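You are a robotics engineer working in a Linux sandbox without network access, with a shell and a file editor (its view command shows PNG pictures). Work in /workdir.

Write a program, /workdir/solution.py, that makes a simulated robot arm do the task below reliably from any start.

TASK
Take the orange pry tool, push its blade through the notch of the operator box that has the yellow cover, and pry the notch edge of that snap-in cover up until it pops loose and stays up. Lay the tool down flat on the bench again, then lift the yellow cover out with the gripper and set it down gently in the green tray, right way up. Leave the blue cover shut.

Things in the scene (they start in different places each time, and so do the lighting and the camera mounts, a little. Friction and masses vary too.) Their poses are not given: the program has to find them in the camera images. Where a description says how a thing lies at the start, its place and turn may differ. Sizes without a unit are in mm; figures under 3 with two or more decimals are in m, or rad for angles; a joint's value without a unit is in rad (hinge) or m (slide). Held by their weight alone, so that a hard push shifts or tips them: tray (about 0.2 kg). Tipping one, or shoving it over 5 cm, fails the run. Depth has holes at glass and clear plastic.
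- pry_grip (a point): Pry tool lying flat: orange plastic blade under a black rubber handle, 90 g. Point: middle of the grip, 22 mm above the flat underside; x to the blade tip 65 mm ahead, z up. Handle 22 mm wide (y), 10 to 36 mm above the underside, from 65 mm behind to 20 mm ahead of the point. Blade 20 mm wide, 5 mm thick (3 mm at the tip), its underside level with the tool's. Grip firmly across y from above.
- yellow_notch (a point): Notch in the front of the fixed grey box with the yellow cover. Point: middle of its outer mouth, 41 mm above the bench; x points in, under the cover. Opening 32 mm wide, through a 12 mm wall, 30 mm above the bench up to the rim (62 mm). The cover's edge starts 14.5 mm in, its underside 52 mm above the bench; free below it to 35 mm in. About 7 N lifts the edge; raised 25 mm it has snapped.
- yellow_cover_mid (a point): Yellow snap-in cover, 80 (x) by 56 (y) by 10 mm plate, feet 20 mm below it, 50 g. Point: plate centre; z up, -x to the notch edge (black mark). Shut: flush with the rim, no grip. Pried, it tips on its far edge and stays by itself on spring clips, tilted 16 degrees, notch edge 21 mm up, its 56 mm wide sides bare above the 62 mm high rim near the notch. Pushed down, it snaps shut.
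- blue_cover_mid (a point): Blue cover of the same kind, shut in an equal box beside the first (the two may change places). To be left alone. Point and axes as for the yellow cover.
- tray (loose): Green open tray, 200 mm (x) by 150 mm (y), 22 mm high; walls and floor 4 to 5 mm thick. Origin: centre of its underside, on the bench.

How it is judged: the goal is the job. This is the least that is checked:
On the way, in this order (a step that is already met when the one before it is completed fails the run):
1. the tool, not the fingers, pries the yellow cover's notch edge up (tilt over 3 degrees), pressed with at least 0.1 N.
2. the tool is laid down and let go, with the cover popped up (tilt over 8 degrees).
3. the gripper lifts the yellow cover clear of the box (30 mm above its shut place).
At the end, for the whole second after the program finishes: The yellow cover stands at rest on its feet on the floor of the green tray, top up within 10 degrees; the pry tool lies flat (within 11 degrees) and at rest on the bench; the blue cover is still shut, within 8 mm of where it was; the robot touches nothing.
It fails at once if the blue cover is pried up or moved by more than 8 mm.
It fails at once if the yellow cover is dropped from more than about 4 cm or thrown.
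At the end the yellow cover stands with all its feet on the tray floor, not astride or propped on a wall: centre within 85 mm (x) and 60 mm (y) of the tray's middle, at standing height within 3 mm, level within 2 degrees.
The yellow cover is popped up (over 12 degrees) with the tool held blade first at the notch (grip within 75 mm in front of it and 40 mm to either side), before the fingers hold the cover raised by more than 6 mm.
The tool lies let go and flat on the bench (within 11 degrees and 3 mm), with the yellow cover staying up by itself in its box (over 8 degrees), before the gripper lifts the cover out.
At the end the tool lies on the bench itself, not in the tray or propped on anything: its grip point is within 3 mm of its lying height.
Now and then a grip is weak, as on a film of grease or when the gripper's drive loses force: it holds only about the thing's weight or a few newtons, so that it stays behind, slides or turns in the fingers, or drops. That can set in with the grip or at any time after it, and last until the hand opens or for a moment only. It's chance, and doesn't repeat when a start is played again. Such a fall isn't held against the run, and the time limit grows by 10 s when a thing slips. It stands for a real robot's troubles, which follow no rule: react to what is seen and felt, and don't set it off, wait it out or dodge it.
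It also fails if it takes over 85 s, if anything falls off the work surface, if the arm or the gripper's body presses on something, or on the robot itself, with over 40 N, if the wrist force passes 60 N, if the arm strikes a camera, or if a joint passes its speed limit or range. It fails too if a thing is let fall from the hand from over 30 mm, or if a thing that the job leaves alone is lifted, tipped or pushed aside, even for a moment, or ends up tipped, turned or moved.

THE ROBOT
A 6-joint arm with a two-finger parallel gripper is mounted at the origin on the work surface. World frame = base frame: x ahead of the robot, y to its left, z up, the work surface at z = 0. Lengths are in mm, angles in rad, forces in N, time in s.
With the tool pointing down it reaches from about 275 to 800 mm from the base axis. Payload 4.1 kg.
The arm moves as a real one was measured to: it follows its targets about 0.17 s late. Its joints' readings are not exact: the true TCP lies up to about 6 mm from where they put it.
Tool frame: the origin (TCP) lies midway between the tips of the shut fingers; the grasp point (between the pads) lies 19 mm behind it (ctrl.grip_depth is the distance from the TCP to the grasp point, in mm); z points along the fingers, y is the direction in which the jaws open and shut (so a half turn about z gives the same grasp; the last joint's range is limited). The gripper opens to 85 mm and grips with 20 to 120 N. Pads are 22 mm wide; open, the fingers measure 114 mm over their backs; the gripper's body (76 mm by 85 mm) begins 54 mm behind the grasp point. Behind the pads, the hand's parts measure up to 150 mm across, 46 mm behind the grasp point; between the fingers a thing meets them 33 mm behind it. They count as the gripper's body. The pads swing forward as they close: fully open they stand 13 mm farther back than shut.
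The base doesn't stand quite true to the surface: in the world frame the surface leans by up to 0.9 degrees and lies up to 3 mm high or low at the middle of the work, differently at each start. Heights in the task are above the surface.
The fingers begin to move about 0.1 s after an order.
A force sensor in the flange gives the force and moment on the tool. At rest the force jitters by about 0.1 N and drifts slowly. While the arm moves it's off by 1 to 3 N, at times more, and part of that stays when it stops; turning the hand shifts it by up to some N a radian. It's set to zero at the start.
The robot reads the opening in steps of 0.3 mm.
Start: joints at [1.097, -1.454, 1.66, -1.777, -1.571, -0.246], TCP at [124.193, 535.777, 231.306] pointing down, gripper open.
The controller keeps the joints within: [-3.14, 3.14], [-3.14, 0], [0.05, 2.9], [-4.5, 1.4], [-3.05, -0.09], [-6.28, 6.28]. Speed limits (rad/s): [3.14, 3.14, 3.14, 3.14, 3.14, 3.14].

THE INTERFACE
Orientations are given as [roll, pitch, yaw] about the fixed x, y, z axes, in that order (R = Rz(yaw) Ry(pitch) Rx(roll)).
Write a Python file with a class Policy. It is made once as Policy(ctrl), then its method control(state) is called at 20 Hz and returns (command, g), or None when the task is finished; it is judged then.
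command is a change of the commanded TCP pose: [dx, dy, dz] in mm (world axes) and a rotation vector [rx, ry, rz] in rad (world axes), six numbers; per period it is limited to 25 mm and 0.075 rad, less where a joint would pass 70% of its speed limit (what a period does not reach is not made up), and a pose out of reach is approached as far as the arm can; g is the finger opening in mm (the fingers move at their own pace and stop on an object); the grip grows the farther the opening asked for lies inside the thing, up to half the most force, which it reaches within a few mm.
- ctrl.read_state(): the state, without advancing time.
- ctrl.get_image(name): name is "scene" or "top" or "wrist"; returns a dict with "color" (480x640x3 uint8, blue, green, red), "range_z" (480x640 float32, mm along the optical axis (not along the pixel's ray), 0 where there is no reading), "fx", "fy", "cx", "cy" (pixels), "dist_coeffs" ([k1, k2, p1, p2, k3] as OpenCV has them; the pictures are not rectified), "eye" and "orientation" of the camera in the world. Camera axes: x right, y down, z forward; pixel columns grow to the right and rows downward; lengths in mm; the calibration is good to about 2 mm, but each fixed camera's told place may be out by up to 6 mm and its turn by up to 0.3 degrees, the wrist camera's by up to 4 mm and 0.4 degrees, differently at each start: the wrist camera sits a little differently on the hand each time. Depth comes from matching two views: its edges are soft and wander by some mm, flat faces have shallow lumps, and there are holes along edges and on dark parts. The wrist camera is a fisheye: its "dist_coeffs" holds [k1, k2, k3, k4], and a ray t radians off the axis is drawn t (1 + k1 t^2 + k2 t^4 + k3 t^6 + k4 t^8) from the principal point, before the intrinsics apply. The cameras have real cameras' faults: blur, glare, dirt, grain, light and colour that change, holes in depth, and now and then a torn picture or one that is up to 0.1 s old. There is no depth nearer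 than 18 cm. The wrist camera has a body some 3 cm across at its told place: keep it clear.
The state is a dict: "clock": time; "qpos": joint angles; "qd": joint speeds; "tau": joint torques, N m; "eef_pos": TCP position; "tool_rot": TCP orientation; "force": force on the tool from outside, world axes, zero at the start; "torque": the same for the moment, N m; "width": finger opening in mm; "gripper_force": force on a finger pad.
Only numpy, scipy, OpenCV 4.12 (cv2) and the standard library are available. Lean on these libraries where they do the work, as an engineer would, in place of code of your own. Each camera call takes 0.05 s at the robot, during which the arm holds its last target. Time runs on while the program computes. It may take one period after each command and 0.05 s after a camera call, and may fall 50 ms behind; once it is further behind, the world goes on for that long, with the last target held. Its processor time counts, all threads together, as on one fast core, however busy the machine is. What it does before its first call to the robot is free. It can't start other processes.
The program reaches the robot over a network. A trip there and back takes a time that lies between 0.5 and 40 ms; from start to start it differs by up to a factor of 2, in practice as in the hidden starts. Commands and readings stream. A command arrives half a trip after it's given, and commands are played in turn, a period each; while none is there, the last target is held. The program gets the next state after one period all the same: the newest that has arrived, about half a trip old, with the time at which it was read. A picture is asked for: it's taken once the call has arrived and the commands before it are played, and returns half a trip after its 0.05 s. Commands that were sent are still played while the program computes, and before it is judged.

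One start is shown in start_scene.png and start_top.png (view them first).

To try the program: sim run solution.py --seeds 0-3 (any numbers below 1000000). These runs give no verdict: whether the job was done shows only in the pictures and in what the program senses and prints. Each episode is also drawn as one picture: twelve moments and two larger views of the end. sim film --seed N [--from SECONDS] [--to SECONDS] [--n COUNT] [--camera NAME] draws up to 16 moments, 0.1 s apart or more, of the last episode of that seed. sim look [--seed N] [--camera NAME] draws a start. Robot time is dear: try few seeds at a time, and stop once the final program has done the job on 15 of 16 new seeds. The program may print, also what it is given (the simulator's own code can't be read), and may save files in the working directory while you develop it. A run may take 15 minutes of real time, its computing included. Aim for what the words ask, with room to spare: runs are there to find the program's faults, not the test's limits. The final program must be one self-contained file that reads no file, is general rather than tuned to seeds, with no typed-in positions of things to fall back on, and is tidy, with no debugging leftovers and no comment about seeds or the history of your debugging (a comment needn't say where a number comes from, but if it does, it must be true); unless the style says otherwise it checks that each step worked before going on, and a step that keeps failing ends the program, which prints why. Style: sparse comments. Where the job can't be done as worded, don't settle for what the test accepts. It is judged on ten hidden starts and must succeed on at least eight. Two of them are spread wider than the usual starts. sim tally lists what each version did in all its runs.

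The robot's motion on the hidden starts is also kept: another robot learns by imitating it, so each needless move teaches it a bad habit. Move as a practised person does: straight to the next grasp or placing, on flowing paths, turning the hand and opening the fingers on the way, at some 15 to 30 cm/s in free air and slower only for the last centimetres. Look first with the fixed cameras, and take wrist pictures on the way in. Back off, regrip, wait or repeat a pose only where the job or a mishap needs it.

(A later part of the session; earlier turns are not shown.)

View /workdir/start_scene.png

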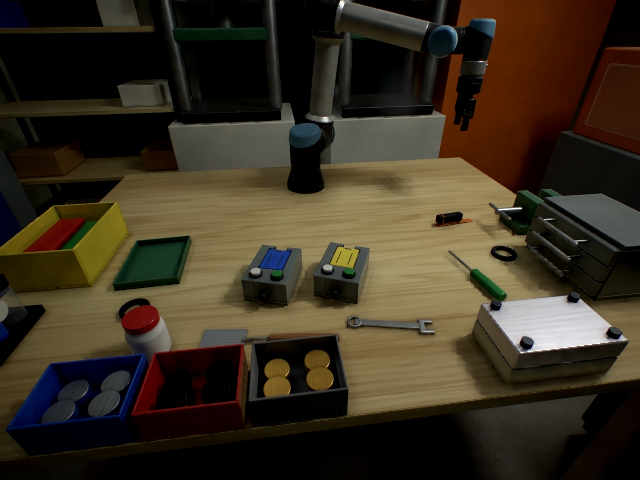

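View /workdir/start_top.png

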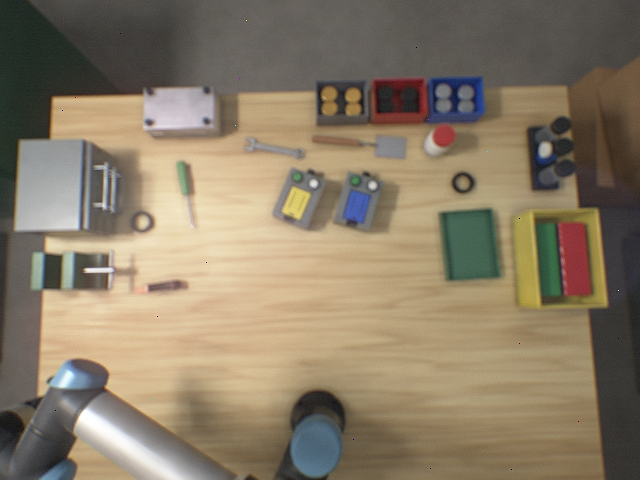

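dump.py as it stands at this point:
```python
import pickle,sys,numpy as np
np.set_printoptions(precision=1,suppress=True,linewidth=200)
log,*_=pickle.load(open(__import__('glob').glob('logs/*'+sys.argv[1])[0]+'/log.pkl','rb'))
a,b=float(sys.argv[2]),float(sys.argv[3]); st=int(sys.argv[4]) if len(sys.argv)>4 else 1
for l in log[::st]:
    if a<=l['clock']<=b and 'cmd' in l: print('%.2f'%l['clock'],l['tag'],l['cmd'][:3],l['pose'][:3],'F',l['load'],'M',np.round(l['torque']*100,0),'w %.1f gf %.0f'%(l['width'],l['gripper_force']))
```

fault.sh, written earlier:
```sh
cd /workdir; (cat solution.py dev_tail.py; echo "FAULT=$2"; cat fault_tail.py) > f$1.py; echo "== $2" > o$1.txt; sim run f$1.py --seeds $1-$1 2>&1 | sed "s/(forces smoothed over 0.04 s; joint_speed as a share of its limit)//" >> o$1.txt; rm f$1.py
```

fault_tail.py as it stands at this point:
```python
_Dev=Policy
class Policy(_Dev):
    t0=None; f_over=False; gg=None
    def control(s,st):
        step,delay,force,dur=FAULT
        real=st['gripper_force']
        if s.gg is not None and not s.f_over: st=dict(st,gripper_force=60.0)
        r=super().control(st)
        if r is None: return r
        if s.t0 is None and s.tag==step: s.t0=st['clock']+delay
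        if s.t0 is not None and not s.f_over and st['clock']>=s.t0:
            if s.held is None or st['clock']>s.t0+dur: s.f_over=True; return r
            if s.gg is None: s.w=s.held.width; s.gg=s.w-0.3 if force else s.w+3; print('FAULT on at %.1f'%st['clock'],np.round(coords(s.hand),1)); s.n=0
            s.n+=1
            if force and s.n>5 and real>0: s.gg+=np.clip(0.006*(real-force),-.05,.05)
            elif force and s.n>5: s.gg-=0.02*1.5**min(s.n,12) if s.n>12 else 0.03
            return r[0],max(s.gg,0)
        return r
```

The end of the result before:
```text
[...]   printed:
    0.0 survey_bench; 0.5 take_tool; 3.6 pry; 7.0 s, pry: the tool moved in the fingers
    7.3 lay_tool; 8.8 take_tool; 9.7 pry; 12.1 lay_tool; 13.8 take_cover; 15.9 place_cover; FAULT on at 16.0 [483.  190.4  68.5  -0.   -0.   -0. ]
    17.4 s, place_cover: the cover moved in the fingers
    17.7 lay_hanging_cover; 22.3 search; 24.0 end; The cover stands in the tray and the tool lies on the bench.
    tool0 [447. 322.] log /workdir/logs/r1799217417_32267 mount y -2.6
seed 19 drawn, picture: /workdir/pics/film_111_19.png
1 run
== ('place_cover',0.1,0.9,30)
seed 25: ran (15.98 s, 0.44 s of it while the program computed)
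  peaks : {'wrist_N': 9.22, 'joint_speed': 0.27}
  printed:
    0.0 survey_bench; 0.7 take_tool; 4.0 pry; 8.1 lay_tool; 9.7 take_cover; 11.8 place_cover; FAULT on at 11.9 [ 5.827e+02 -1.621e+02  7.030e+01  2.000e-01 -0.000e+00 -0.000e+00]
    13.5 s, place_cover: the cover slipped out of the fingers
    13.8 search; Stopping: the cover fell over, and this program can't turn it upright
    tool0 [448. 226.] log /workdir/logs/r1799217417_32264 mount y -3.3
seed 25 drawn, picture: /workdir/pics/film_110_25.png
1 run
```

```bash
cd /workdir && sim film --seed 19 --from 17.4 --to 24 --camera scene;  python3 dump.py 32264 11.8 13.6 2; python3 dump.py 32267 3.6 7.3 2 | cut -c1-150
```

View /workdir/pics/film_111_19.png

View /workdir/pics/film_110_25.png

```text
picture: /workdir/pics/part_7_19.png
11.80 take_cover [ 582.7 -162.1   69.9] [ 582.8 -162.2   70.2] F [-1.   0.7  4. ] M [21. 51. -0.] w 54.3 gf 64
11.90 place_cover [ 582.7 -162.1   74.9] [ 582.8 -162.2   70.2] F [-0.6  0.2  3.3] M [19. 49. -1.] w 54.3 gf 64
12.00 place_cover [ 582.7 -162.1   88.7] [ 582.6 -162.1   70.9] F [ 0.6 -0.6 -3. ] M [-3. -4. -2.] w 54.3 gf 60
12.10 place_cover [ 582.7 -162.1  108.1] [ 582.5 -162.    76.5] F [ 0.4  0.1 -4.1] M [-5. -2. -1.] w 55.5 gf 60
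12.20 place_cover [ 582.3 -162.6  126.6] [ 582.6 -162.1   88.5] F [ 0.4  0.2 -1.7] M [-7. -1.  1.] w 55.8 gf 60
12.30 place_cover [ 577.4 -168.6  128.9] [ 582.8 -162.3  106. ] F [-0.5  0.5 -1.4] M [-3. -6. -1.] w 55.8 gf 60
12.46 place_cover [ 565.4 -183.3  128.8] [ 581.2 -164.5  124.7] F [ 0.8 -0.  -0.5] M [  6. -12.  -3.] w 55.8 gf 60
12.56 place_cover [ 549.2 -203.3  128.8] [ 576.2 -170.5  127.6] F [ 1.1  0.5 -0.3] M [ 10. -14.   0.] w 55.8 gf 60
12.66 place_cover [ 532.7 -223.7  128.8] [ 565.5 -183.7  128.4] F [-0.4 -0.1 -1. ] M [ 3. -3. -0.] w 55.8 gf 60
12.76 place_cover [ 516.2 -244.1  128.8] [ 551.1 -201.6  128.7] F [ 0.6 -1.2 -1.3] M [-2.  6. -0.] w 55.8 gf 60
12.86 place_cover [ 499.6 -264.5  127.6] [ 535.3 -221.3  128.8] F [-0.1  0.5  0.8] M [-1.  7.  1.] w 55.8 gf 60
12.96 place_cover [ 483.1 -284.9  124.7] [ 519.  -241.5  128.6] F [-0.6 -0.4 -1.1] M [-14.  15.  -1.] w 55.8 gf 60
13.06 place_cover [ 466.6 -305.3  121.8] [ 502.5 -261.8  127.2] F [-0.7  0.7  0.7] M [-8. 21. -1.] w 55.8 gf 60
13.16 place_cover [ 450.1 -325.7  119. ] [ 486.  -282.2  124.9] F [0.9 0.5 0.1] M [-8. 24. -1.] w 55.8 gf 60
13.26 place_cover [ 433.5 -346.1  116.1] [ 469.6 -302.6  122.2] F [0.4 0.5 0.4] M [-7. 26. -1.] w 55.8 gf 60
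13.36 place_cover [ 417.  -366.5  113.2] [ 453.1 -322.9  119.3] F [-0.4  0.   0.4] M [-6. 28. -2.] w 55.8 gf 60
13.46 place_cover [ 423.2 -359.4  118.8] [ 436.6 -343.3  116.5] F [0.2 0.5 0.1] M [-7. 31. -2.] w 50.9 gf 60
13.56 place_cover [ 436.6 -343.3  126.5] [ 422.5 -360.3  114.1] F [-4.2 -4.2 -1. ] M [-60.  92. -12.] w 45.9 gf 0
3.73 pry [446.9 322.2  22.9] [447.  322.3  14.3] F [ 0.6  0.4 -0.4] M [  6. -10.  -2.] w 20.9 gf 59
3.83 pry [446.9 322.2  42.7] [446.7 322.1  16. ] F [ 0.1 -0.  -2.9] M [-3.  2. -0.] w 20.9 gf 59
3.92 pry [446.9 322.2  69.1] [446.6 322.1  24.7] F [-0.7 -0.3 -2.9] M [-0.  5. -3.] w 20.9 gf 59
4.03 pry [446.8 322.1  95.6] [446.8 322.2  42.4] F [ 1.1 -0.  -2.1] M [-1.  5. -2.] w 20.9 gf 59
4.12 pry [445.4 320.4 115.4] [447.2 322.3  66. ] F [-0.6 -0.5  0. ] M [-0.  2. -2.] w 20.9 gf 59
4.22 pry [442.2 316.3 123.6] [447.1 322.   90.3] F [ 0.3 -0.   0.9] M [ 2.  1. -2.] w 20.9 gf 59
4.33 pry [437.9 310.8 124.3] [445.7 320.2 109.2] F [-0.1  0.6  1. ] M [ 4. -0. -3.] w 20.9 gf 59
4.42 pry [433.6 305.3 124.3] [442.6 316.4 119.1] F [-0.2  0.7  0.9] M [ 1.  2. -1.] w 20.9 gf 59
4.53 pry [429.2 299.7 124.3] [438.5 311.4 122.7] F [-0.2 -0.4  0. ] M [ 1.  2. -1.] w 20.9 gf 59
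4.62 pry [424.8 294.1 124.3] [434.2 306.  123.8] F [ 0.9  0.9 -0.2] M [-1.  2. -1.] w 20.9 gf 59
4.72 pry [420.4 288.6 124.3] [429.8 300.5 124.1] F [-0.5 -0.1  0.5] M [-2.  1. -2.] w 20.9 gf 59
4.83 pry [416.  283.  124.3] [425.5 295.  124.2] F [ 0.1 -0.7 -0. ] M [ 0.  3. -1.] w 20.9 gf 59
4.92 pry [411.7 277.4 124.3] [421.1 289.4 124.2] F [ 0.1 -0.5  0.6] M [-1.  3. -1.] w 20.9 gf 59
5.03 pry [407.3 271.9 124.3] [416.7 283.8 124.2] F [ 0.3  0.2 -1.1] M [ 1.  0. -1.] w 20.9 gf 59
5.12 pry [402.9 266.3 124.3] [412.3 278.2 124.2] F [0.5 0.1 0.7] M [1. 3. 1.] w 20.9 gf 59
5.22 pry [398.5 260.7 124.3] [408.  272.7 124.3] F [0.2 1.1 0.8] M [-0.  1. -2.] w 20.9 gf 59
5.33 pry [394.1 255.1 124.3] [403.6 267.1 124.3] F [ 0.2 -1.   1.5] M [0. 0. 1.] w 20.9 gf 59
5.42 pry [389.8 249.6 124.3] [399.2 261.5 124.3] F [ 0.4  0.5 -0.5] M [ 1.  1. -1.] w 20.9 gf 59
5.53 pry [385.4 244.  124.3] [394.8 256.  124.3] F [-0.1  0.7 -0.1] M [-1.  0. -1.] w 20.9 gf 59
5.62 pry [381.  238.4 124.3] [390.4 250.4 124.3] F [-0.8 -1.  -0.9] M [ 1.  0. -0.] w 20.9 gf 59
5.72 pry [376.6 232.9 124.3] [386.1 244.8 124.3] F [1.5 0.8 0.1] M [0. 1. 1.] w 20.9 gf 59
5.83 pry [372.3 227.3 123.9] [381.7 239.2 124.3] F [-0.8 -0.7  2.1] M [-1.  0. -1.] w 20.9 gf 59
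5.92 pry [367.9 221.7 120.1] [377.3 233.7 124.2] F [-0.4 -0.2  0.1] M [ 1. -1. -1.] w 20.9 gf 59
6.03 pry [363.5 216.2 111.6] [373.  228.1 123.3] F [ 0.8 -0.   0.1] M [-1. -2.  0.] w 20.9 gf 59
6.12 pry [359.1 210.6 101.6] [368.7 222.6 119.3] F [ 0.7 -0.8  0.1] M [-2.  3. -2.] w 20.9 gf 59
6.22 pry [354.7 205.   91.5] [364.3 217.  111.9] F [ 0.2 -0.2  0.3] M [-0.  0. -0.] w 20.9 gf 59
6.33 pry [350.4 199.4  81.5] [359.9 211.4 102.6] F [ 0.8 -1.9  0.7] M [-1.  0.  1.] w 20.9 gf 59
6.42 pry [346.  193.9  71.5] [355.6 205.9  92.9] F [-0.6  0.3  0.6] M [-3.  1. -0.] w 21.5 gf 19
6.53 pry [342.7 188.4  61.7] [351.2 200.3  82.9] F [-0.9  1.2  1.1] M [-4.  6.  1.] w 20.6 gf 61
6.62 pry [344.6 184.4  55.4] [346.9 194.7  72.9] F [ 1.4 -1.  -1.3] M [-2.  2.  2.] w 20.6 gf 60
6.72 pry [348.5 182.9  53.7] [344.5 189.6  63.8] F [ 0.1  0.5 -1.1] M [-5.  4.  0.] w 20.6 gf 60
6.83 pry [353.7 182.9  53.7] [345.3 185.8  57.7] F [-0.3 -0.6 -0.7] M [-8.  4.  1.] w 20.6 gf 60
6.92 pry [359.  183.   53.7] [348.5 183.8  55. ] F [-0.4 -0.9 -0.2] M [-6. -0.  0.] w 20.6 gf 60
7.09 pry [362.2 183.   53.7] [355.9 183.   53.9] F [-0.1 -0.2  0.6] M [-3. -6.  2.] w 20.6 gf 60
7.19 pry [362.6 183.   53.7] [358.9 183.   53.8] F [-0.2  0.1  0.1] M [-1. -3.  0.] w 20.6 gf 60
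7.29 pry [362.6 183.   53.7] [361.1 183.   53.8] F [ 0.3 -0.4 -0.2] M [-2. -4.  1.] w 20.6 gf 60
```

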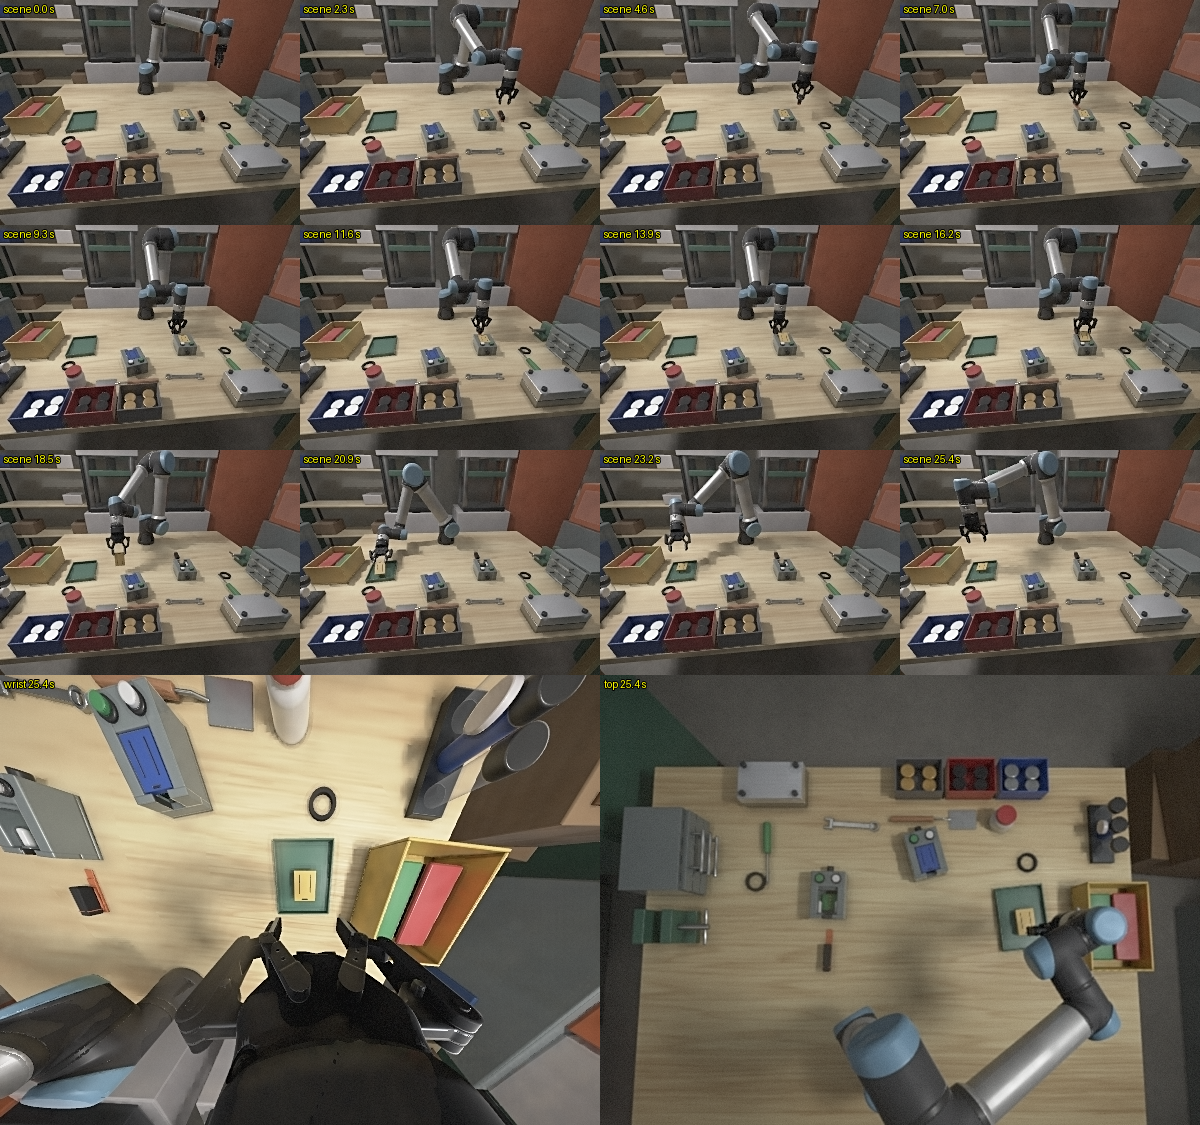

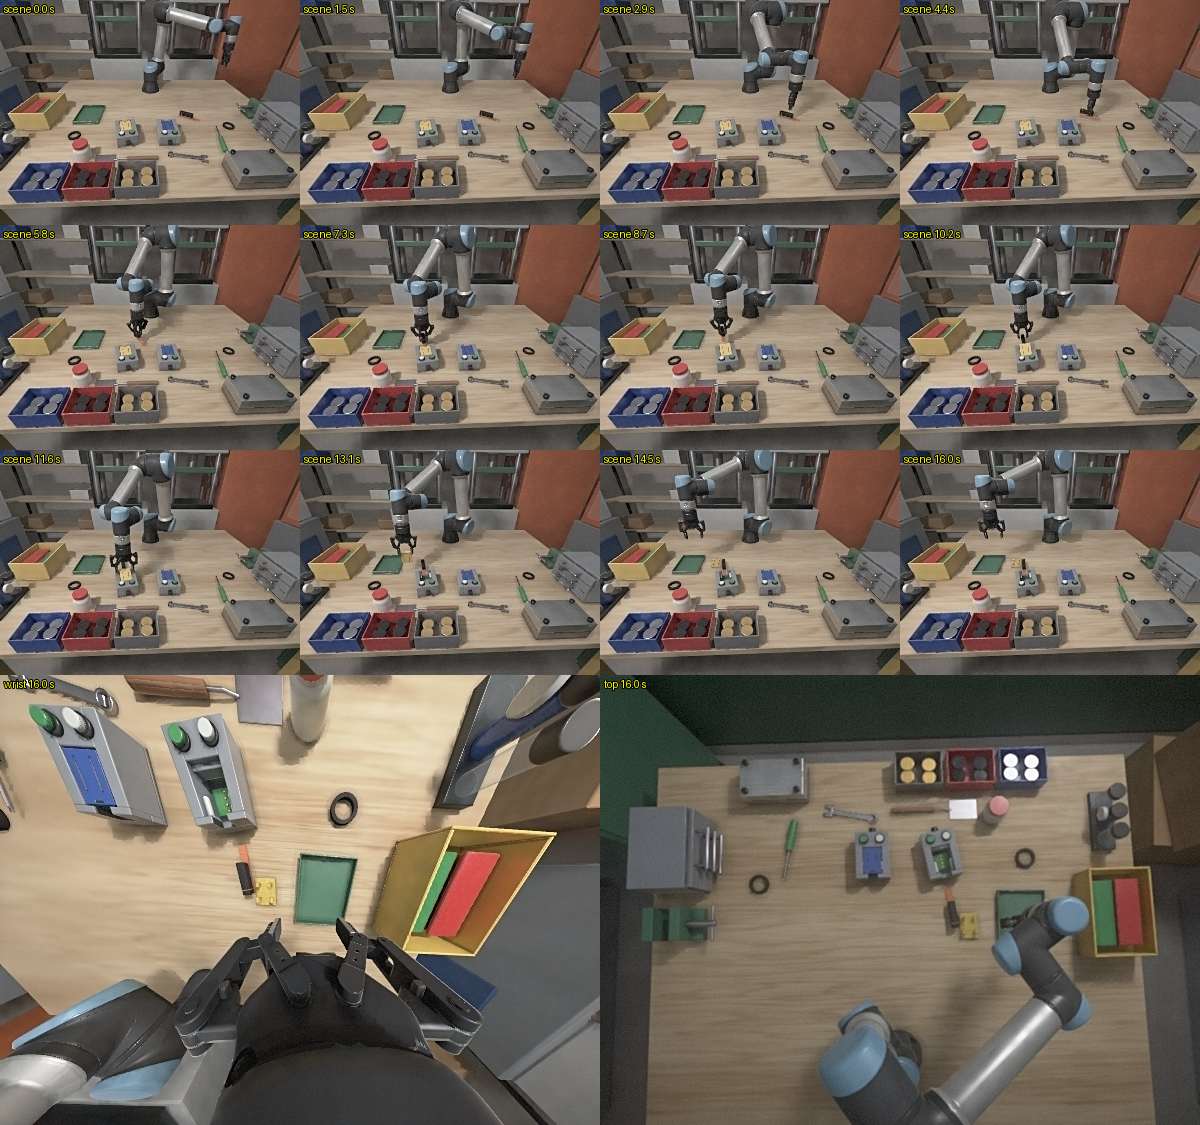

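```bash
cd /workdir && sed -i "s/        real=st\['gripper_force'\]/        real=st['gripper_force']\n        if isinstance(force,tuple): force=force[0] if s.t0 is None or st['clock']<s.t0+force[1] else force[2]/" fault_tail.py && sed -i 's/s.gg+=np.clip(0.006\*(real-force),-.05,.05)/s.gg+=np.clip((0.006 if real>force else 0.02)*(real-force),-.05,.05)/' fault_tail.py && rm -r logs/r*; bash fault.sh 19 "('place_cover',0.1,(0.6,0.85,3.0),30)" & bash fault.sh 26 "('place_cover',0.1,(0.7,0.85,3.0),30)" & wait; cat o19.txt o26.txt
```

```text
== ('place_cover',0.1,(0.6,0.85,3.0),30)
seed 19: ran (28.68 s, 0.28 s of it while the program computed)
  peaks : {'wrist_N': 10.1, 'joint_speed': 0.54}
  printed:
    0.0 survey_bench; 0.5 take_tool; 3.6 pry; 4.1 s, pry: the tool slipped out of the fingers
    4.4 search; 5.3 take_tool; 7.1 pry; 12.3 lay_tool; 14.0 take_cover; 16.1 place_cover; FAULT on at 16.2 [482.9 190.4  69.2  -0.    0.   -0. ]
    19.0 s, place_cover: the cover moved in the fingers
    19.4 lay_hanging_cover; 25.4 search; 27.2 end; The cover stands in the tray and the tool lies on the bench.
    tool0 [447. 322.] log /workdir/logs/r1799217519_3125 mount y -2.7
seed 19 drawn, picture: /workdir/pics/film_112_19.png
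1 run
== ('place_cover',0.1,(0.7,0.85,3.0),30)
seed 26: ran (22.44 s, 0.26 s of it while the program computed)
  peaks : {'wrist_N': 11.41, 'joint_speed': 0.35}
  printed:
    0.0 survey_bench; 0.5 take_tool; 3.9 pry; 8.5 lay_tool; 10.1 take_cover; 12.2 place_cover; FAULT on at 12.3 [ 4.869e+02 -2.244e+02  6.860e+01  1.000e-01  0.000e+00 -0.000e+00]
    13.6 s, place_cover: the cover moved in the fingers
    13.9 lay_hanging_cover; 19.6 search; 21.0 end; The cover stands in the tray and the tool lies on the bench.
    tool0 [502. 295.] log /workdir/logs/r1799217519_3129 mount y -1.1
seed 26 drawn, picture: /workdir/pics/film_113_26.png
1 run
```

```bash
cd /workdir && python3 dump.py 3125 2.9 4.3; python3 dump.py 3129 17 19.7 3
```

View /workdir/pics/film_113_26.png

```text
2.91 take_tool [446.9 322.1  15.5] [447.1 322.6  37.6] F [-0.4  0.4  0.6] M [-4.  1. -1.] w 45.9 gf 0
2.96 take_tool [446.9 322.1  13.9] [447.1 322.4  32.3] F [ 0.3 -0.1  0.2] M [-3.  1. -2.] w 45.9 gf 0
3.01 take_tool [446.9 322.1  13.9] [447.  322.3  27. ] F [ 0.  -0.1  0.1] M [-3. -1. -1.] w 45.9 gf 0
3.06 take_tool [446.9 322.1  13.9] [447.  322.1  22.3] F [ 0.3 -0.5 -1.1] M [-2.  1. -1.] w 45.9 gf 0
3.11 take_tool [446.9 322.1  13.9] [446.9 322.1  18.9] F [ 0.6  0.2 -0.1] M [-0. -1. -2.] w 45.9 gf 0
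3.16 take_tool [446.9 322.1  13.9] [446.9 322.   16.7] F [-0.  -0.  -0.1] M [-3.  0. -2.] w 45.9 gf 0
3.21 take_tool [446.9 322.1  13.9] [446.8 322.   15.4] F [-0.4  0.8  0. ] M [-3.  0. -2.] w 45.9 gf 0
3.26 take_tool [446.9 322.1  13.9] [446.9 322.   14.7] F [-0.5  0.8 -0.4] M [-2. -0. -1.] w 45.9 gf 0
3.31 take_tool [446.9 322.1  13.9] [446.9 322.   14.4] F [ 0.1  0.5 -0.5] M [-2.  1. -1.] w 45.9 gf 0
3.36 take_tool [446.9 322.1  13.9] [446.9 322.   14.1] F [-0.   0.7 -0.2] M [-2.  2. -0.] w 41.2 gf 0
3.41 take_tool [446.9 322.1  13.9] [446.9 322.1  14. ] F [-0.3 -0.  -0. ] M [-1.  1. -0.] w 34.0 gf 0
3.46 take_tool [446.9 322.1  13.9] [446.9 322.1  14. ] F [-0.3  4.7  1.1] M [70.  3. -1.] w 26.5 gf 0
3.51 take_tool [446.9 322.1  13.9] [447.1 322.1  14.2] F [ 1.7 -1.   2.9] M [  3. -25.  -3.] w 20.9 gf 59
3.56 take_tool [446.9 322.1  13.9] [447.1 322.2  14.2] F [-1.  -1.   3.5] M [-0. 16. -1.] w 20.9 gf 59
3.61 pry [446.9 322.1  14.6] [447.1 322.2  14.2] F [-0.6 -0.4  3.5] M [ 0. 16. -0.] w 20.9 gf 59
3.72 pry [446.9 322.1  17.3] [447.1 322.1  14.2] F [-0.2 -0.2  2.3] M [1. 1. 0.] w 20.9 gf 59
3.77 pry [446.9 322.1  22.8] [447.  322.1  14.1] F [-0.1 -0.  -1.8] M [-1. -3. -2.] w 21.8 gf 10
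3.82 pry [446.9 322.1  31.4] [446.9 322.   14.5] F [ 0.4  0.4 -1.7] M [ 6. -1. -2.] w 21.8 gf 3
3.87 pry [446.9 322.1  42.6] [446.8 322.   16. ] F [ 0.1  0.2 -2. ] M [ 7. -1. -1.] w 21.8 gf 3
3.92 pry [446.9 322.1  55.6] [446.7 322.   19.2] F [ 0.1  0.3 -3.3] M [5. 1. 0.] w 21.8 gf 2
3.97 pry [446.9 322.1  69.1] [446.7 322.   24.7] F [-0.1  0.9 -2.6] M [ 5.  2. -2.] w 21.8 gf 2
4.02 pry [446.9 322.1  82.5] [446.8 322.   32.5] F [-0.  -0.1 -0.3] M [-8.  1.  0.] w 21.8 gf 1
4.07 pry [446.8 321.9  95.5] [447.  322.   42.3] F [ 0.2 -1.4 -1.3] M [-5.  3. -1.] w 21.5 gf 0
4.12 pry [446.5 321.5 103.9] [447.2 322.1  53.7] F [ 0.4  0.2 -1.1] M [-1.  1. -1.] w 14.4 gf 0
4.17 pry [446.3 321.3 109. ] [447.3 322.2  66. ] F [0.9 0.5 0.5] M [-0.  1.  0.] w 13.1 gf 0
4.22 pry [446.2 321.2 110.7] [447.4 322.2  78.1] F [0.1 0.2 1.2] M [ 0. -0. -2.] w 13.1 gf 0
4.27 pry [446.2 321.2 110.7] [447.4 322.1  88.9] F [-1.2 -1.   1.2] M [-2. -0. -1.] w 17.8 gf 0
17.02 lay_hanging_cover [ 561.1 -391.9   64.2] [ 564.6 -391.3   66.4] F [ 0.7 -0.2  1.2] M [-25. 113.   4.] w 55.8 gf 60
17.18 lay_hanging_cover [ 558.6 -392.4   62.6] [ 562.1 -391.7   64.8] F [ 0.  -0.1  0.2] M [-24. 113.   3.] w 55.8 gf 60
17.32 lay_hanging_cover [ 556.1 -392.8   61.1] [ 559.6 -392.2   63.2] F [-0.   0.2 -0.7] M [-20. 111.   3.] w 55.8 gf 60
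17.48 lay_hanging_cover [ 553.6 -393.3   59.5] [ 557.1 -392.6   61.7] F [ 0.1 -0.  -0.6] M [-20. 110.   4.] w 55.8 gf 60
17.62 lay_hanging_cover [ 551.1 -393.7   58. ] [ 554.6 -393.1   60.1] F [-0.3  0.1 -0.3] M [-20. 109.   3.] w 55.8 gf 60
17.77 lay_hanging_cover [ 548.5 -394.2   56.4] [ 552.1 -393.5   58.6] F [-0.2 -0.2  0.2] M [-21. 108.   2.] w 55.8 gf 60
17.93 lay_hanging_cover [ 546.  -394.6   54.8] [ 549.7 -394.    57.1] F [ 0.2  0.5 -0.1] M [-18.  93.   3.] w 55.8 gf 60
18.07 lay_hanging_cover [ 543.5 -395.1   53.3] [ 547.2 -394.4   55.5] F [0.4 0.6 0.9] M [-20.  95.   3.] w 55.8 gf 60
18.23 lay_hanging_cover [ 541.  -395.5   51.7] [ 544.7 -394.9   54. ] F [-0.5 -0.5  0.1] M [-19.  98.   4.] w 55.8 gf 60
18.38 lay_hanging_cover [ 538.5 -396.    50.2] [ 542.1 -395.3   52.4] F [0.2 0.6 0.1] M [-16.  97.   1.] w 55.8 gf 60
18.52 lay_hanging_cover [ 536.  -396.4   48.6] [ 539.6 -395.8   50.8] F [0.1 0.  0.1] M [-19.  95.   2.] w 55.8 gf 60
18.68 lay_hanging_cover [ 533.5 -396.9   47. ] [ 537.1 -396.2   49.3] F [ 0.3 -0.  -0.4] M [-20.  94.   5.] w 55.8 gf 60
18.82 lay_hanging_cover [ 531.  -397.3   45.5] [ 534.6 -396.7   47.7] F [0.7 0.2 0.7] M [-20.  94.   4.] w 55.8 gf 60
18.98 lay_hanging_cover [ 528.5 -397.8   43.9] [ 532.1 -397.1   46.2] F [-0.3  0.2  0.1] M [-20.  96.   3.] w 55.8 gf 60
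19.12 lay_hanging_cover [ 526.1 -398.2   42.4] [ 529.6 -397.6   44.6] F [-0.1 -0.6 -0.1] M [-20.  94.   4.] w 55.8 gf 60
19.27 lay_hanging_cover [ 525.8 -398.3   42.2] [ 527.2 -398.    43.1] F [-0.8 -0.6  0.5] M [-21.  98.   2.] w 55.8 gf 60
19.43 lay_hanging_cover [ 526.3 -398.2   43.5] [ 526.1 -398.2   42.4] F [-0.3  0.1 -0.1] M [-20.  98.   2.] w 55.8 gf 3
19.57 search [ 526.3 -398.2   44.2] [ 526.2 -398.2   43. ] F [-0.3 -0.2  0.1] M [-19. 104.  -0.] w 67.7 gf 0
```

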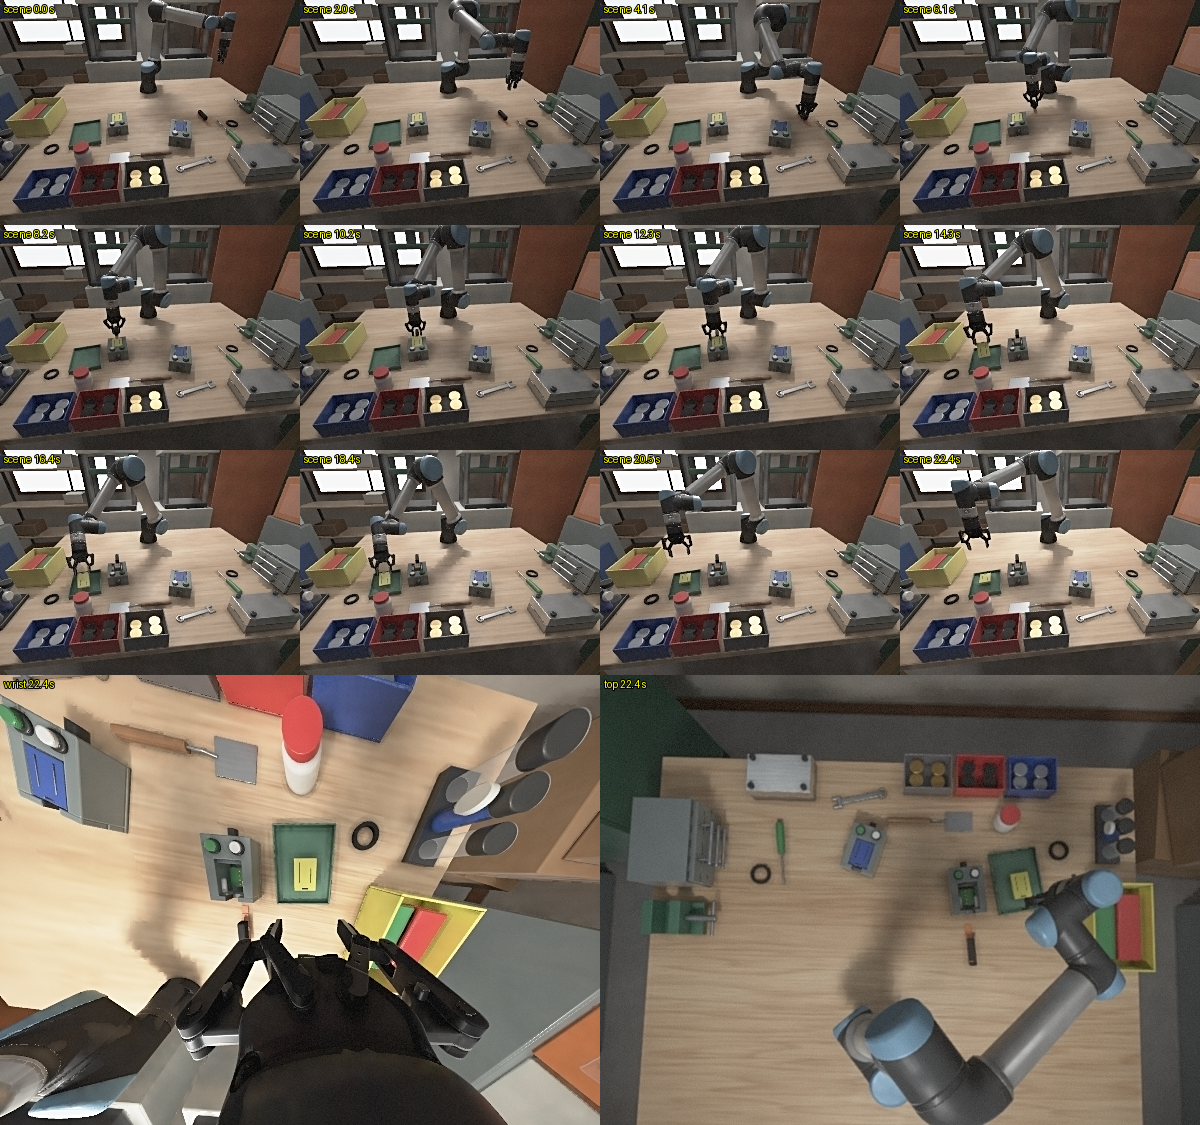

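```bash
cd /workdir && awk 'length>120{print FILENAME": "FNR}' solution.py; python3 - <<'E'
import re,ast
s=open('solution.py').read()
t=ast.parse(s)
names=set()
for n in ast.walk(t):
    if isinstance(n,(ast.FunctionDef,ast.ClassDef)): names.add(n.name)
    if isinstance(n,ast.Name) and isinstance(n.ctx,ast.Store): names.add(n.id)
    if isinstance(n,ast.Attribute) and isinstance(n.ctx,ast.Store): names.add(n.attr)
print([n for n in names if len(re.findall(r'\b'+n+r'\b',s))<2])
E
sim run solution.py --seeds 200-207 2>&1 | sed "s/(forces smoothed over 0.04 s; joint_speed as a share of its limit)//"
```

```text
['Policy', 'control']
seed 200: ran (17.35 s, 0.28 s of it while the program computed)
  peaks : {'wrist_N': 10.67, 'joint_speed': 0.42}
  printed:
    The cover stands in the tray and the tool lies on the bench.
seed 201: ran (16.77 s, 0.28 s of it while the program computed)
  peaks : {'wrist_N': 9.88, 'joint_speed': 0.33}
  printed:
    The cover stands in the tray and the tool lies on the bench.
seed 202: ran (19.03 s, 0.34 s of it while the program computed)
  peaks : {'wrist_N': 9.64, 'joint_speed': 0.5}
  printed:
    The cover stands in the tray and the tool lies on the bench.
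seed 203: ran (17.01 s, 0.28 s of it while the program computed)
  peaks : {'wrist_N': 10.41, 'joint_speed': 0.4}
  printed:
    The cover stands in the tray and the tool lies on the bench.
seed 204: ran (16.59 s, 0.29 s of it while the program computed)
  peaks : {'wrist_N': 10.73, 'joint_speed': 0.4}
  printed:
    The cover stands in the tray and the tool lies on the bench.
seed 205: ran (17.52 s, 0.29 s of it while the program computed)
  peaks : {'wrist_N': 10.53, 'joint_speed': 0.51}
  printed:
    The cover stands in the tray and the tool lies on the bench.
seed 206: ran (16.09 s, 0.27 s of it while the program computed)
  peaks : {'wrist_N': 9.48, 'joint_speed': 0.34}
  printed:
    The cover stands in the tray and the tool lies on the bench.
seed 207: ran (17.14 s, 0.28 s of it while the program computed)
  peaks : {'wrist_N': 11.23, 'joint_speed': 0.47}
  printed:
    The cover stands in the tray and the tool lies on the bench.
seed 200 drawn, picture: /workdir/pics/film_121_200.png
seed 201 drawn, picture: /workdir/pics/film_121_201.png
seed 202 drawn, picture: /workdir/pics/film_121_202.png
seed 203 drawn, picture: /workdir/pics/film_121_203.png
seed 204 drawn, picture: /workdir/pics/film_121_204.png
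seed 205 drawn, picture: /workdir/pics/film_121_205.png
seed 206 drawn, picture: /workdir/pics/film_121_206.png
seed 207 drawn, picture: /workdir/pics/film_121_207.png
8 run
```

```bash
cd /workdir && sim run solution.py --seeds 208-215 2>&1 | sed "s/(forces smoothed over 0.04 s; joint_speed as a share of its limit)//"; sim tally | tail -4
python3 - <<'E'
import cv2,glob,numpy as np
for name,seeds in (('a',range(200,208)),('b',range(208,216))):
    T=[]
    for s in seeds:
        im=cv2.imread(sorted(glob.glob(f'pics/film_*_{s}.png'))[-1])[675:]
        im=cv2.resize(im,None,fx=0.8,fy=0.8,interpolation=cv2.INTER_AREA); cv2.putText(im,str(s),(5,50),0,1,(0,255,255),2); T.append(im)
    cv2.imwrite(f'v/{name}.png',np.vstack([np.hstack(T[i:i+2]) for i in range(0,8,2)]))
E
```

View /workdir/v/a.png

View /workdir/v/b.png

```text
seed 208: ran (17.82 s, 0.26 s of it while the program computed)
  peaks : {'wrist_N': 10.15, 'joint_speed': 0.39}
  printed:
    The cover stands in the tray and the tool lies on the bench.
seed 209: ran (17.17 s, 0.3 s of it while the program computed)
  peaks : {'wrist_N': 9.55, 'joint_speed': 0.45}
  printed:
    The cover stands in the tray and the tool lies on the bench.
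seed 210: ran (18.68 s, 0.33 s of it while the program computed)
  peaks : {'wrist_N': 9.89, 'joint_speed': 0.45}
  printed:
    The cover stands in the tray and the tool lies on the bench.
seed 211: ran (17.81 s, 0.28 s of it while the program computed)
  peaks : {'wrist_N': 11.18, 'joint_speed': 0.5}
  printed:
    The cover stands in the tray and the tool lies on the bench.
seed 212: ran (18.25 s, 0.32 s of it while the program computed)
  peaks : {'wrist_N': 9.85, 'joint_speed': 0.51}
  printed:
    The cover stands in the tray and the tool lies on the bench.
seed 213: ran (18.57 s, 0.24 s of it while the program computed)
  peaks : {'wrist_N': 10.68, 'joint_speed': 0.49}
  printed:
    The cover stands in the tray and the tool lies on the bench.
seed 214: ran (17.06 s, 0.19 s of it while the program computed)
  peaks : {'wrist_N': 9.38, 'joint_speed': 0.43}
  printed:
    The cover stands in the tray and the tool lies on the bench.
seed 215: ran (16.89 s, 0.36 s of it while the program computed)
  peaks : {'wrist_N': 10.7, 'joint_speed': 0.39}
  printed:
    The cover stands in the tray and the tool lies on the bench.
seed 208 drawn, picture: /workdir/pics/film_129_208.png
seed 209 drawn, picture: /workdir/pics/film_129_209.png
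seed 210 drawn, picture: /workdir/pics/film_129_210.png
seed 211 drawn, picture: /workdir/pics/film_129_211.png
seed 212 drawn, picture: /workdir/pics/film_129_212.png
seed 213 drawn, picture: /workdir/pics/film_129_213.png
seed 214 drawn, picture: /workdir/pics/film_129_214.png
seed 215 drawn, picture: /workdir/pics/film_129_215.png
8 run
version 34, f19.py: 1 runs, on seeds 19; peak wrist force 14 N, highest fall 2 mm, largest shift of a thing to be left alone 0 mm
version 35, f26.py: 1 runs, on seeds 26; peak wrist force 11 N, highest fall 1 mm, largest shift of a thing to be left alone 0 mm
version 36, f19.py: 1 runs, on seeds 19; peak wrist force 10 N, highest fall 0 mm, largest shift of a thing to be left alone 0 mm
version 37, solution.py as it stands: 16 runs, on seeds 200-215; peak wrist force 11 N, highest fall 0 mm, largest shift of a thing to be left alone 0 mm
```

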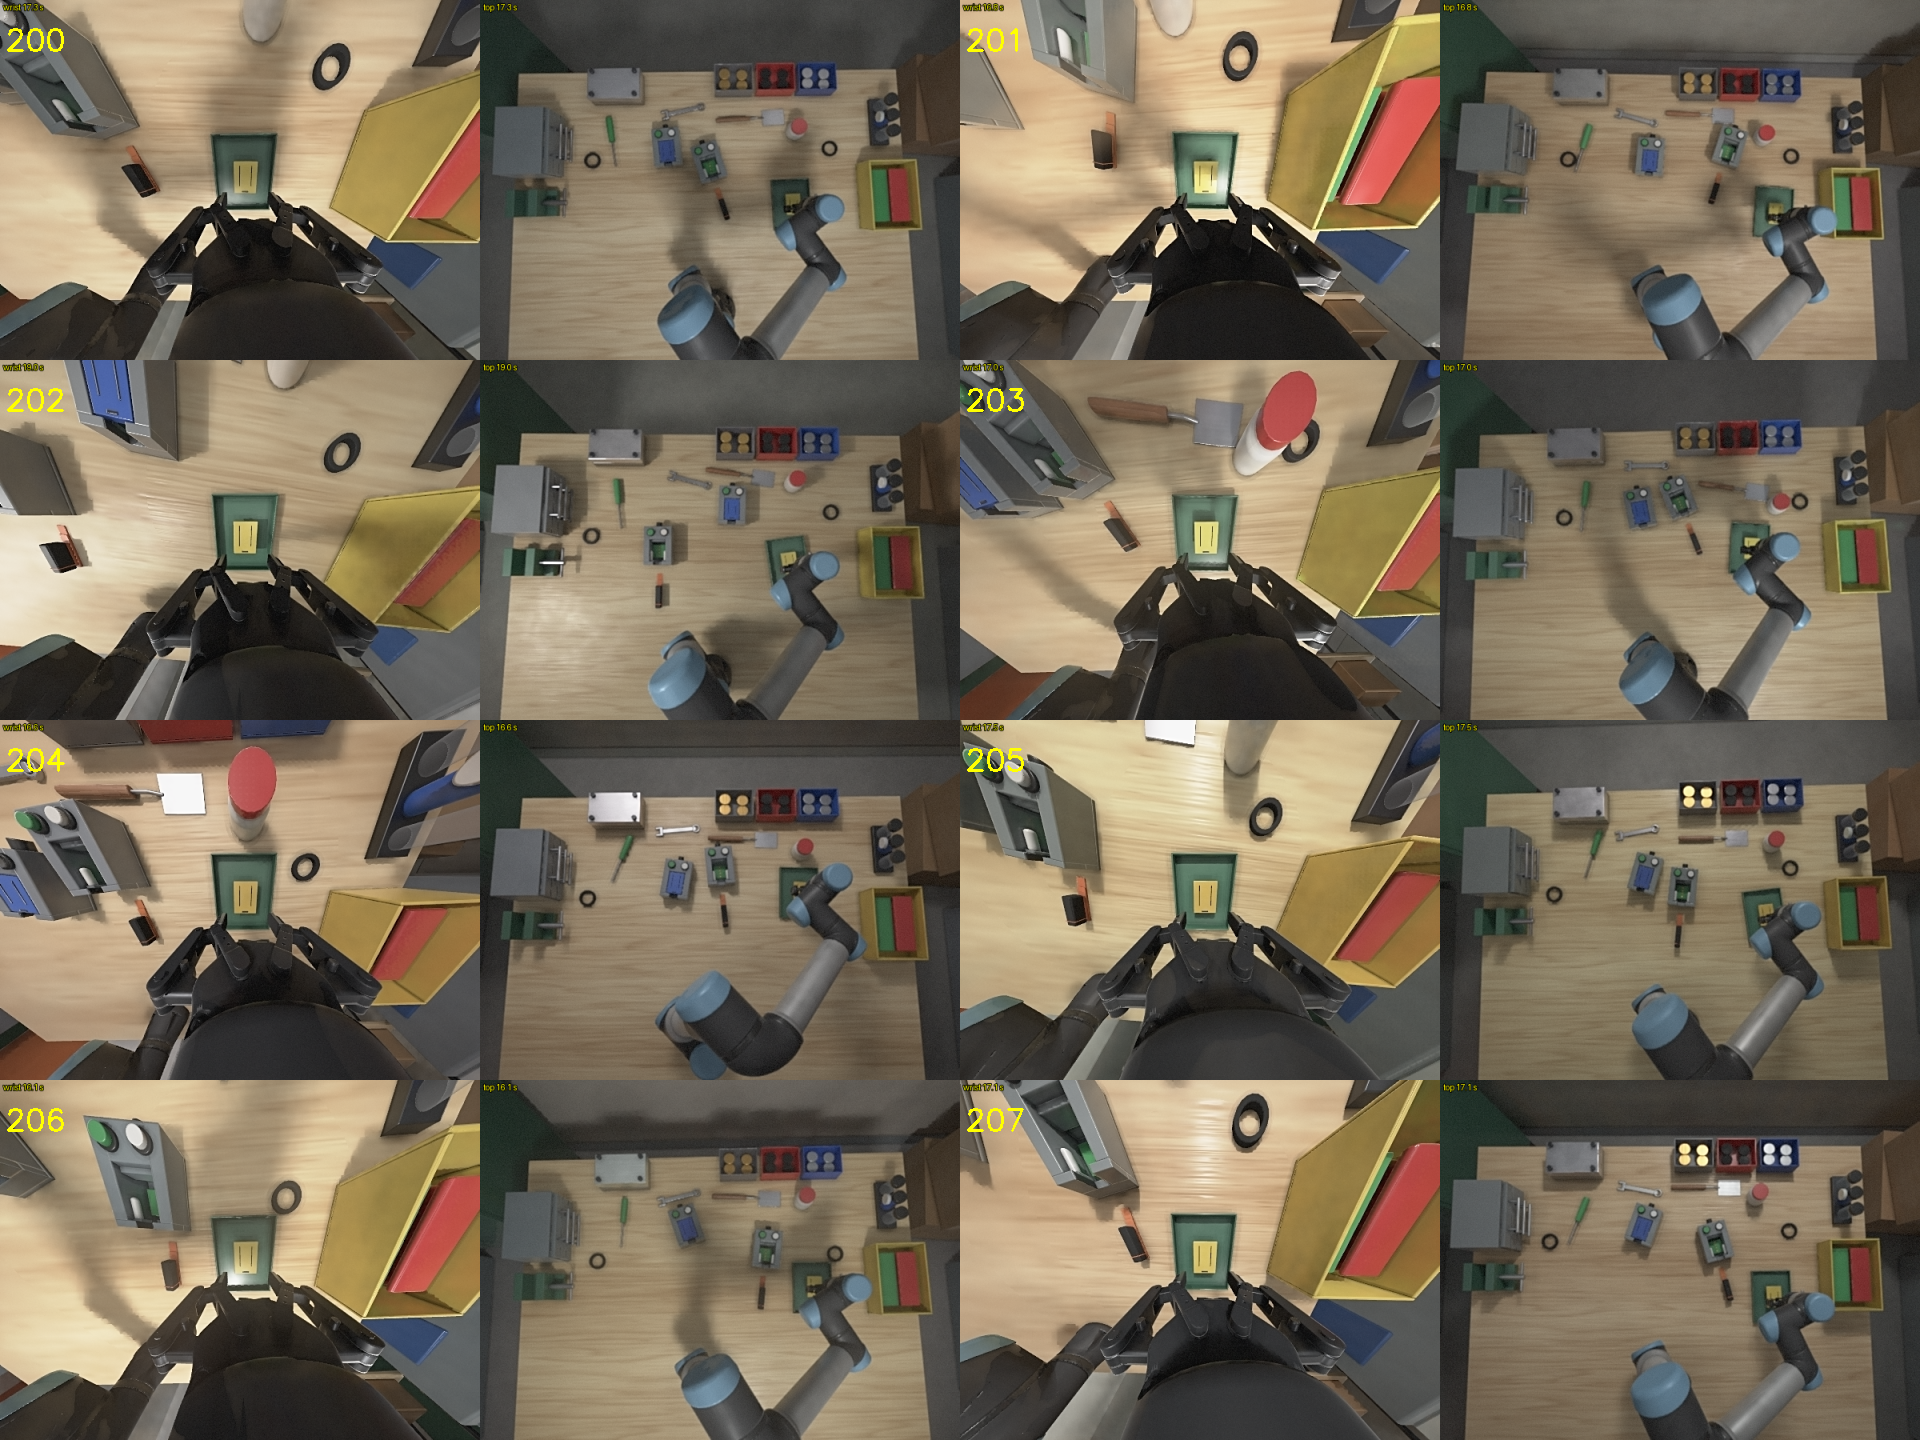

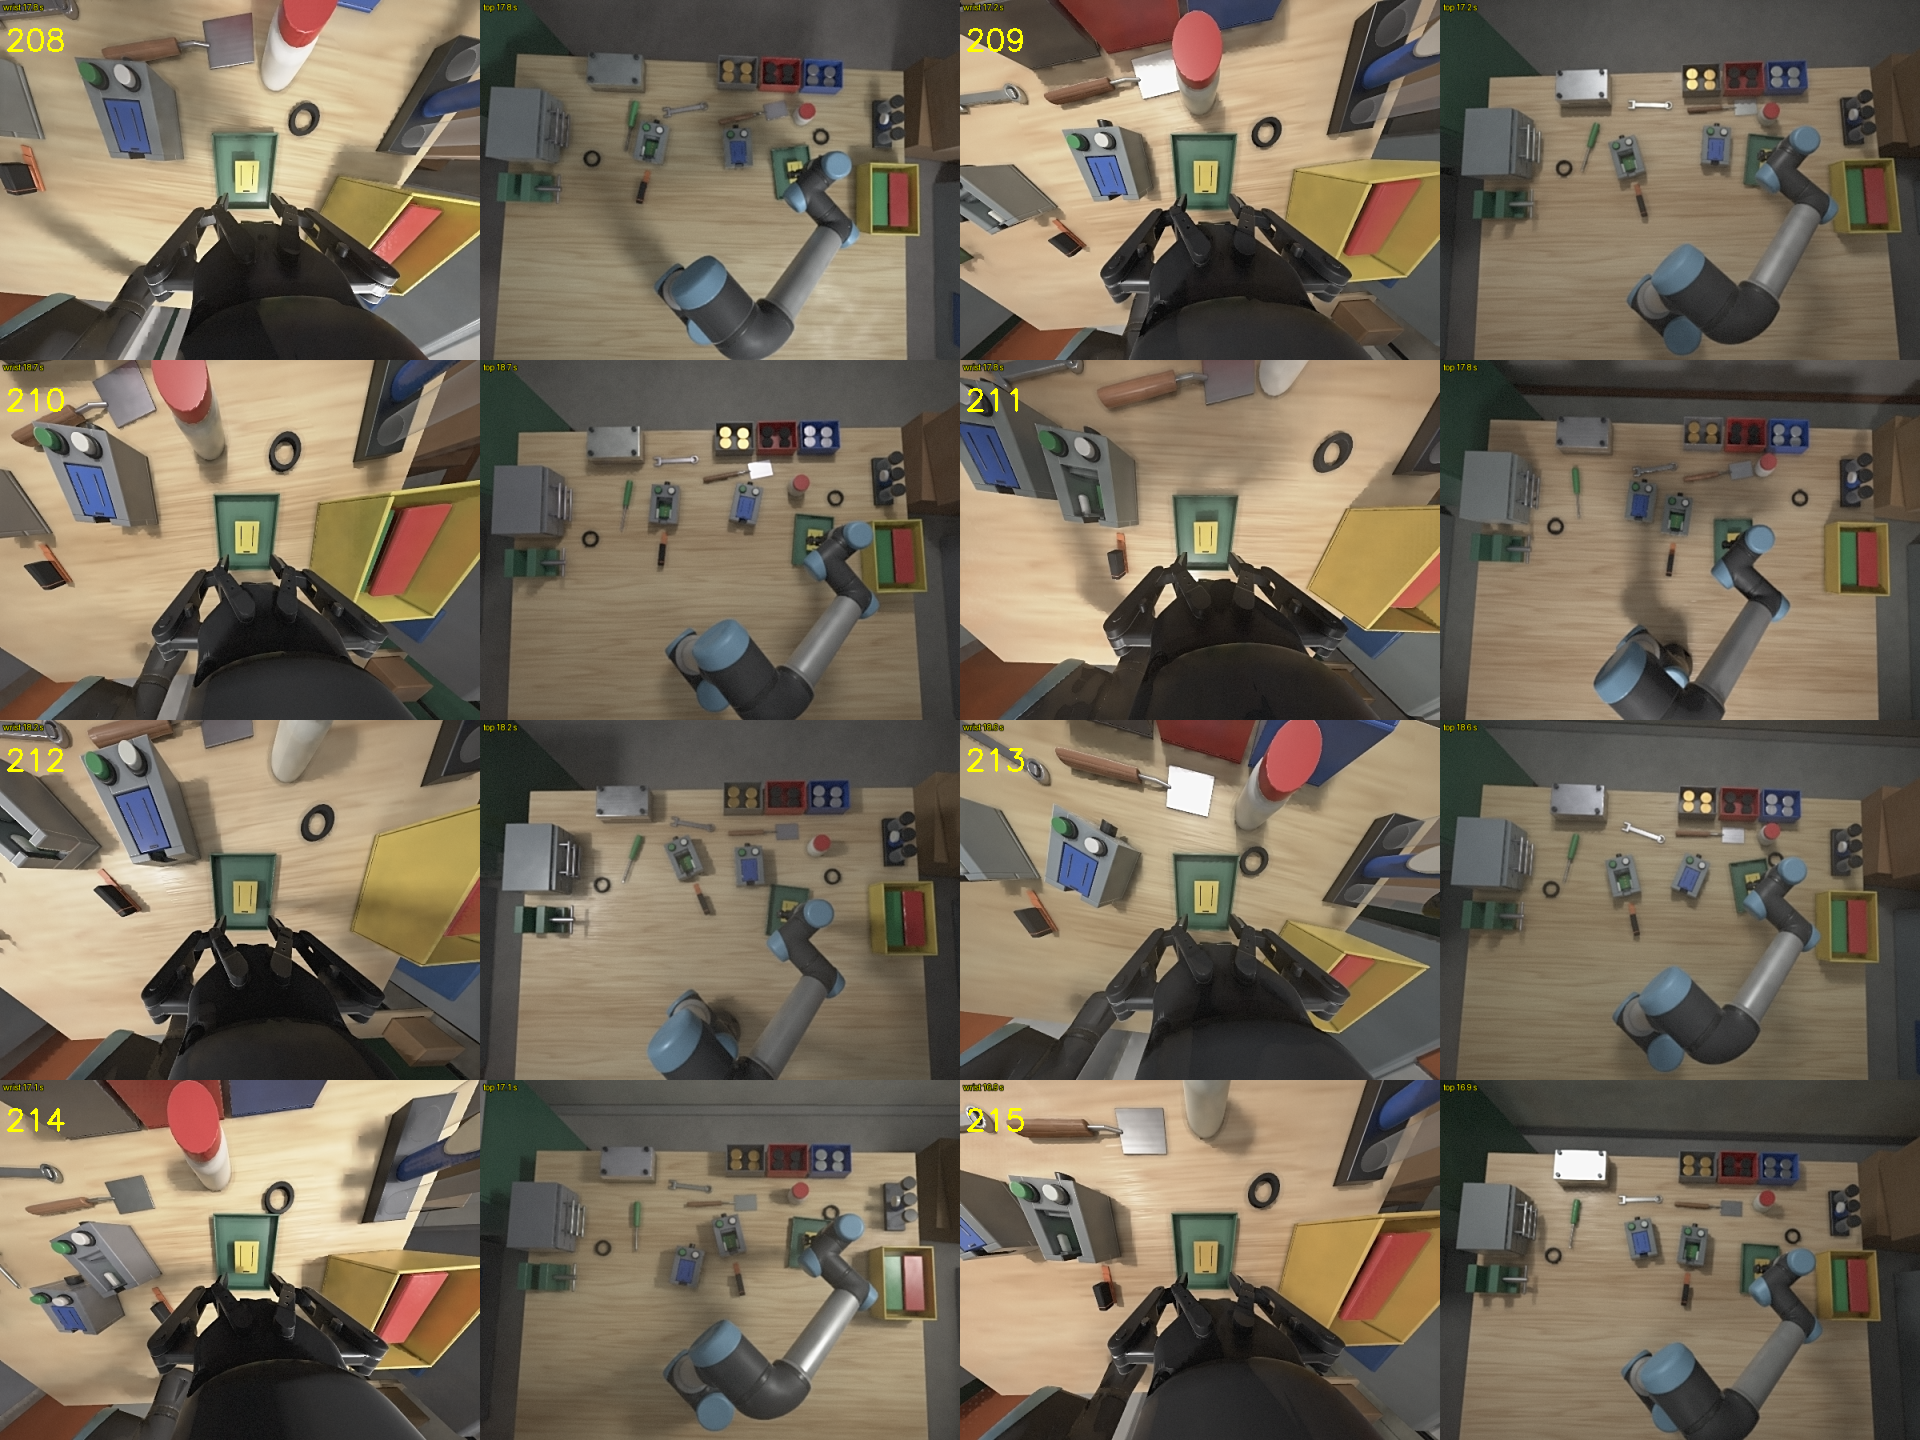

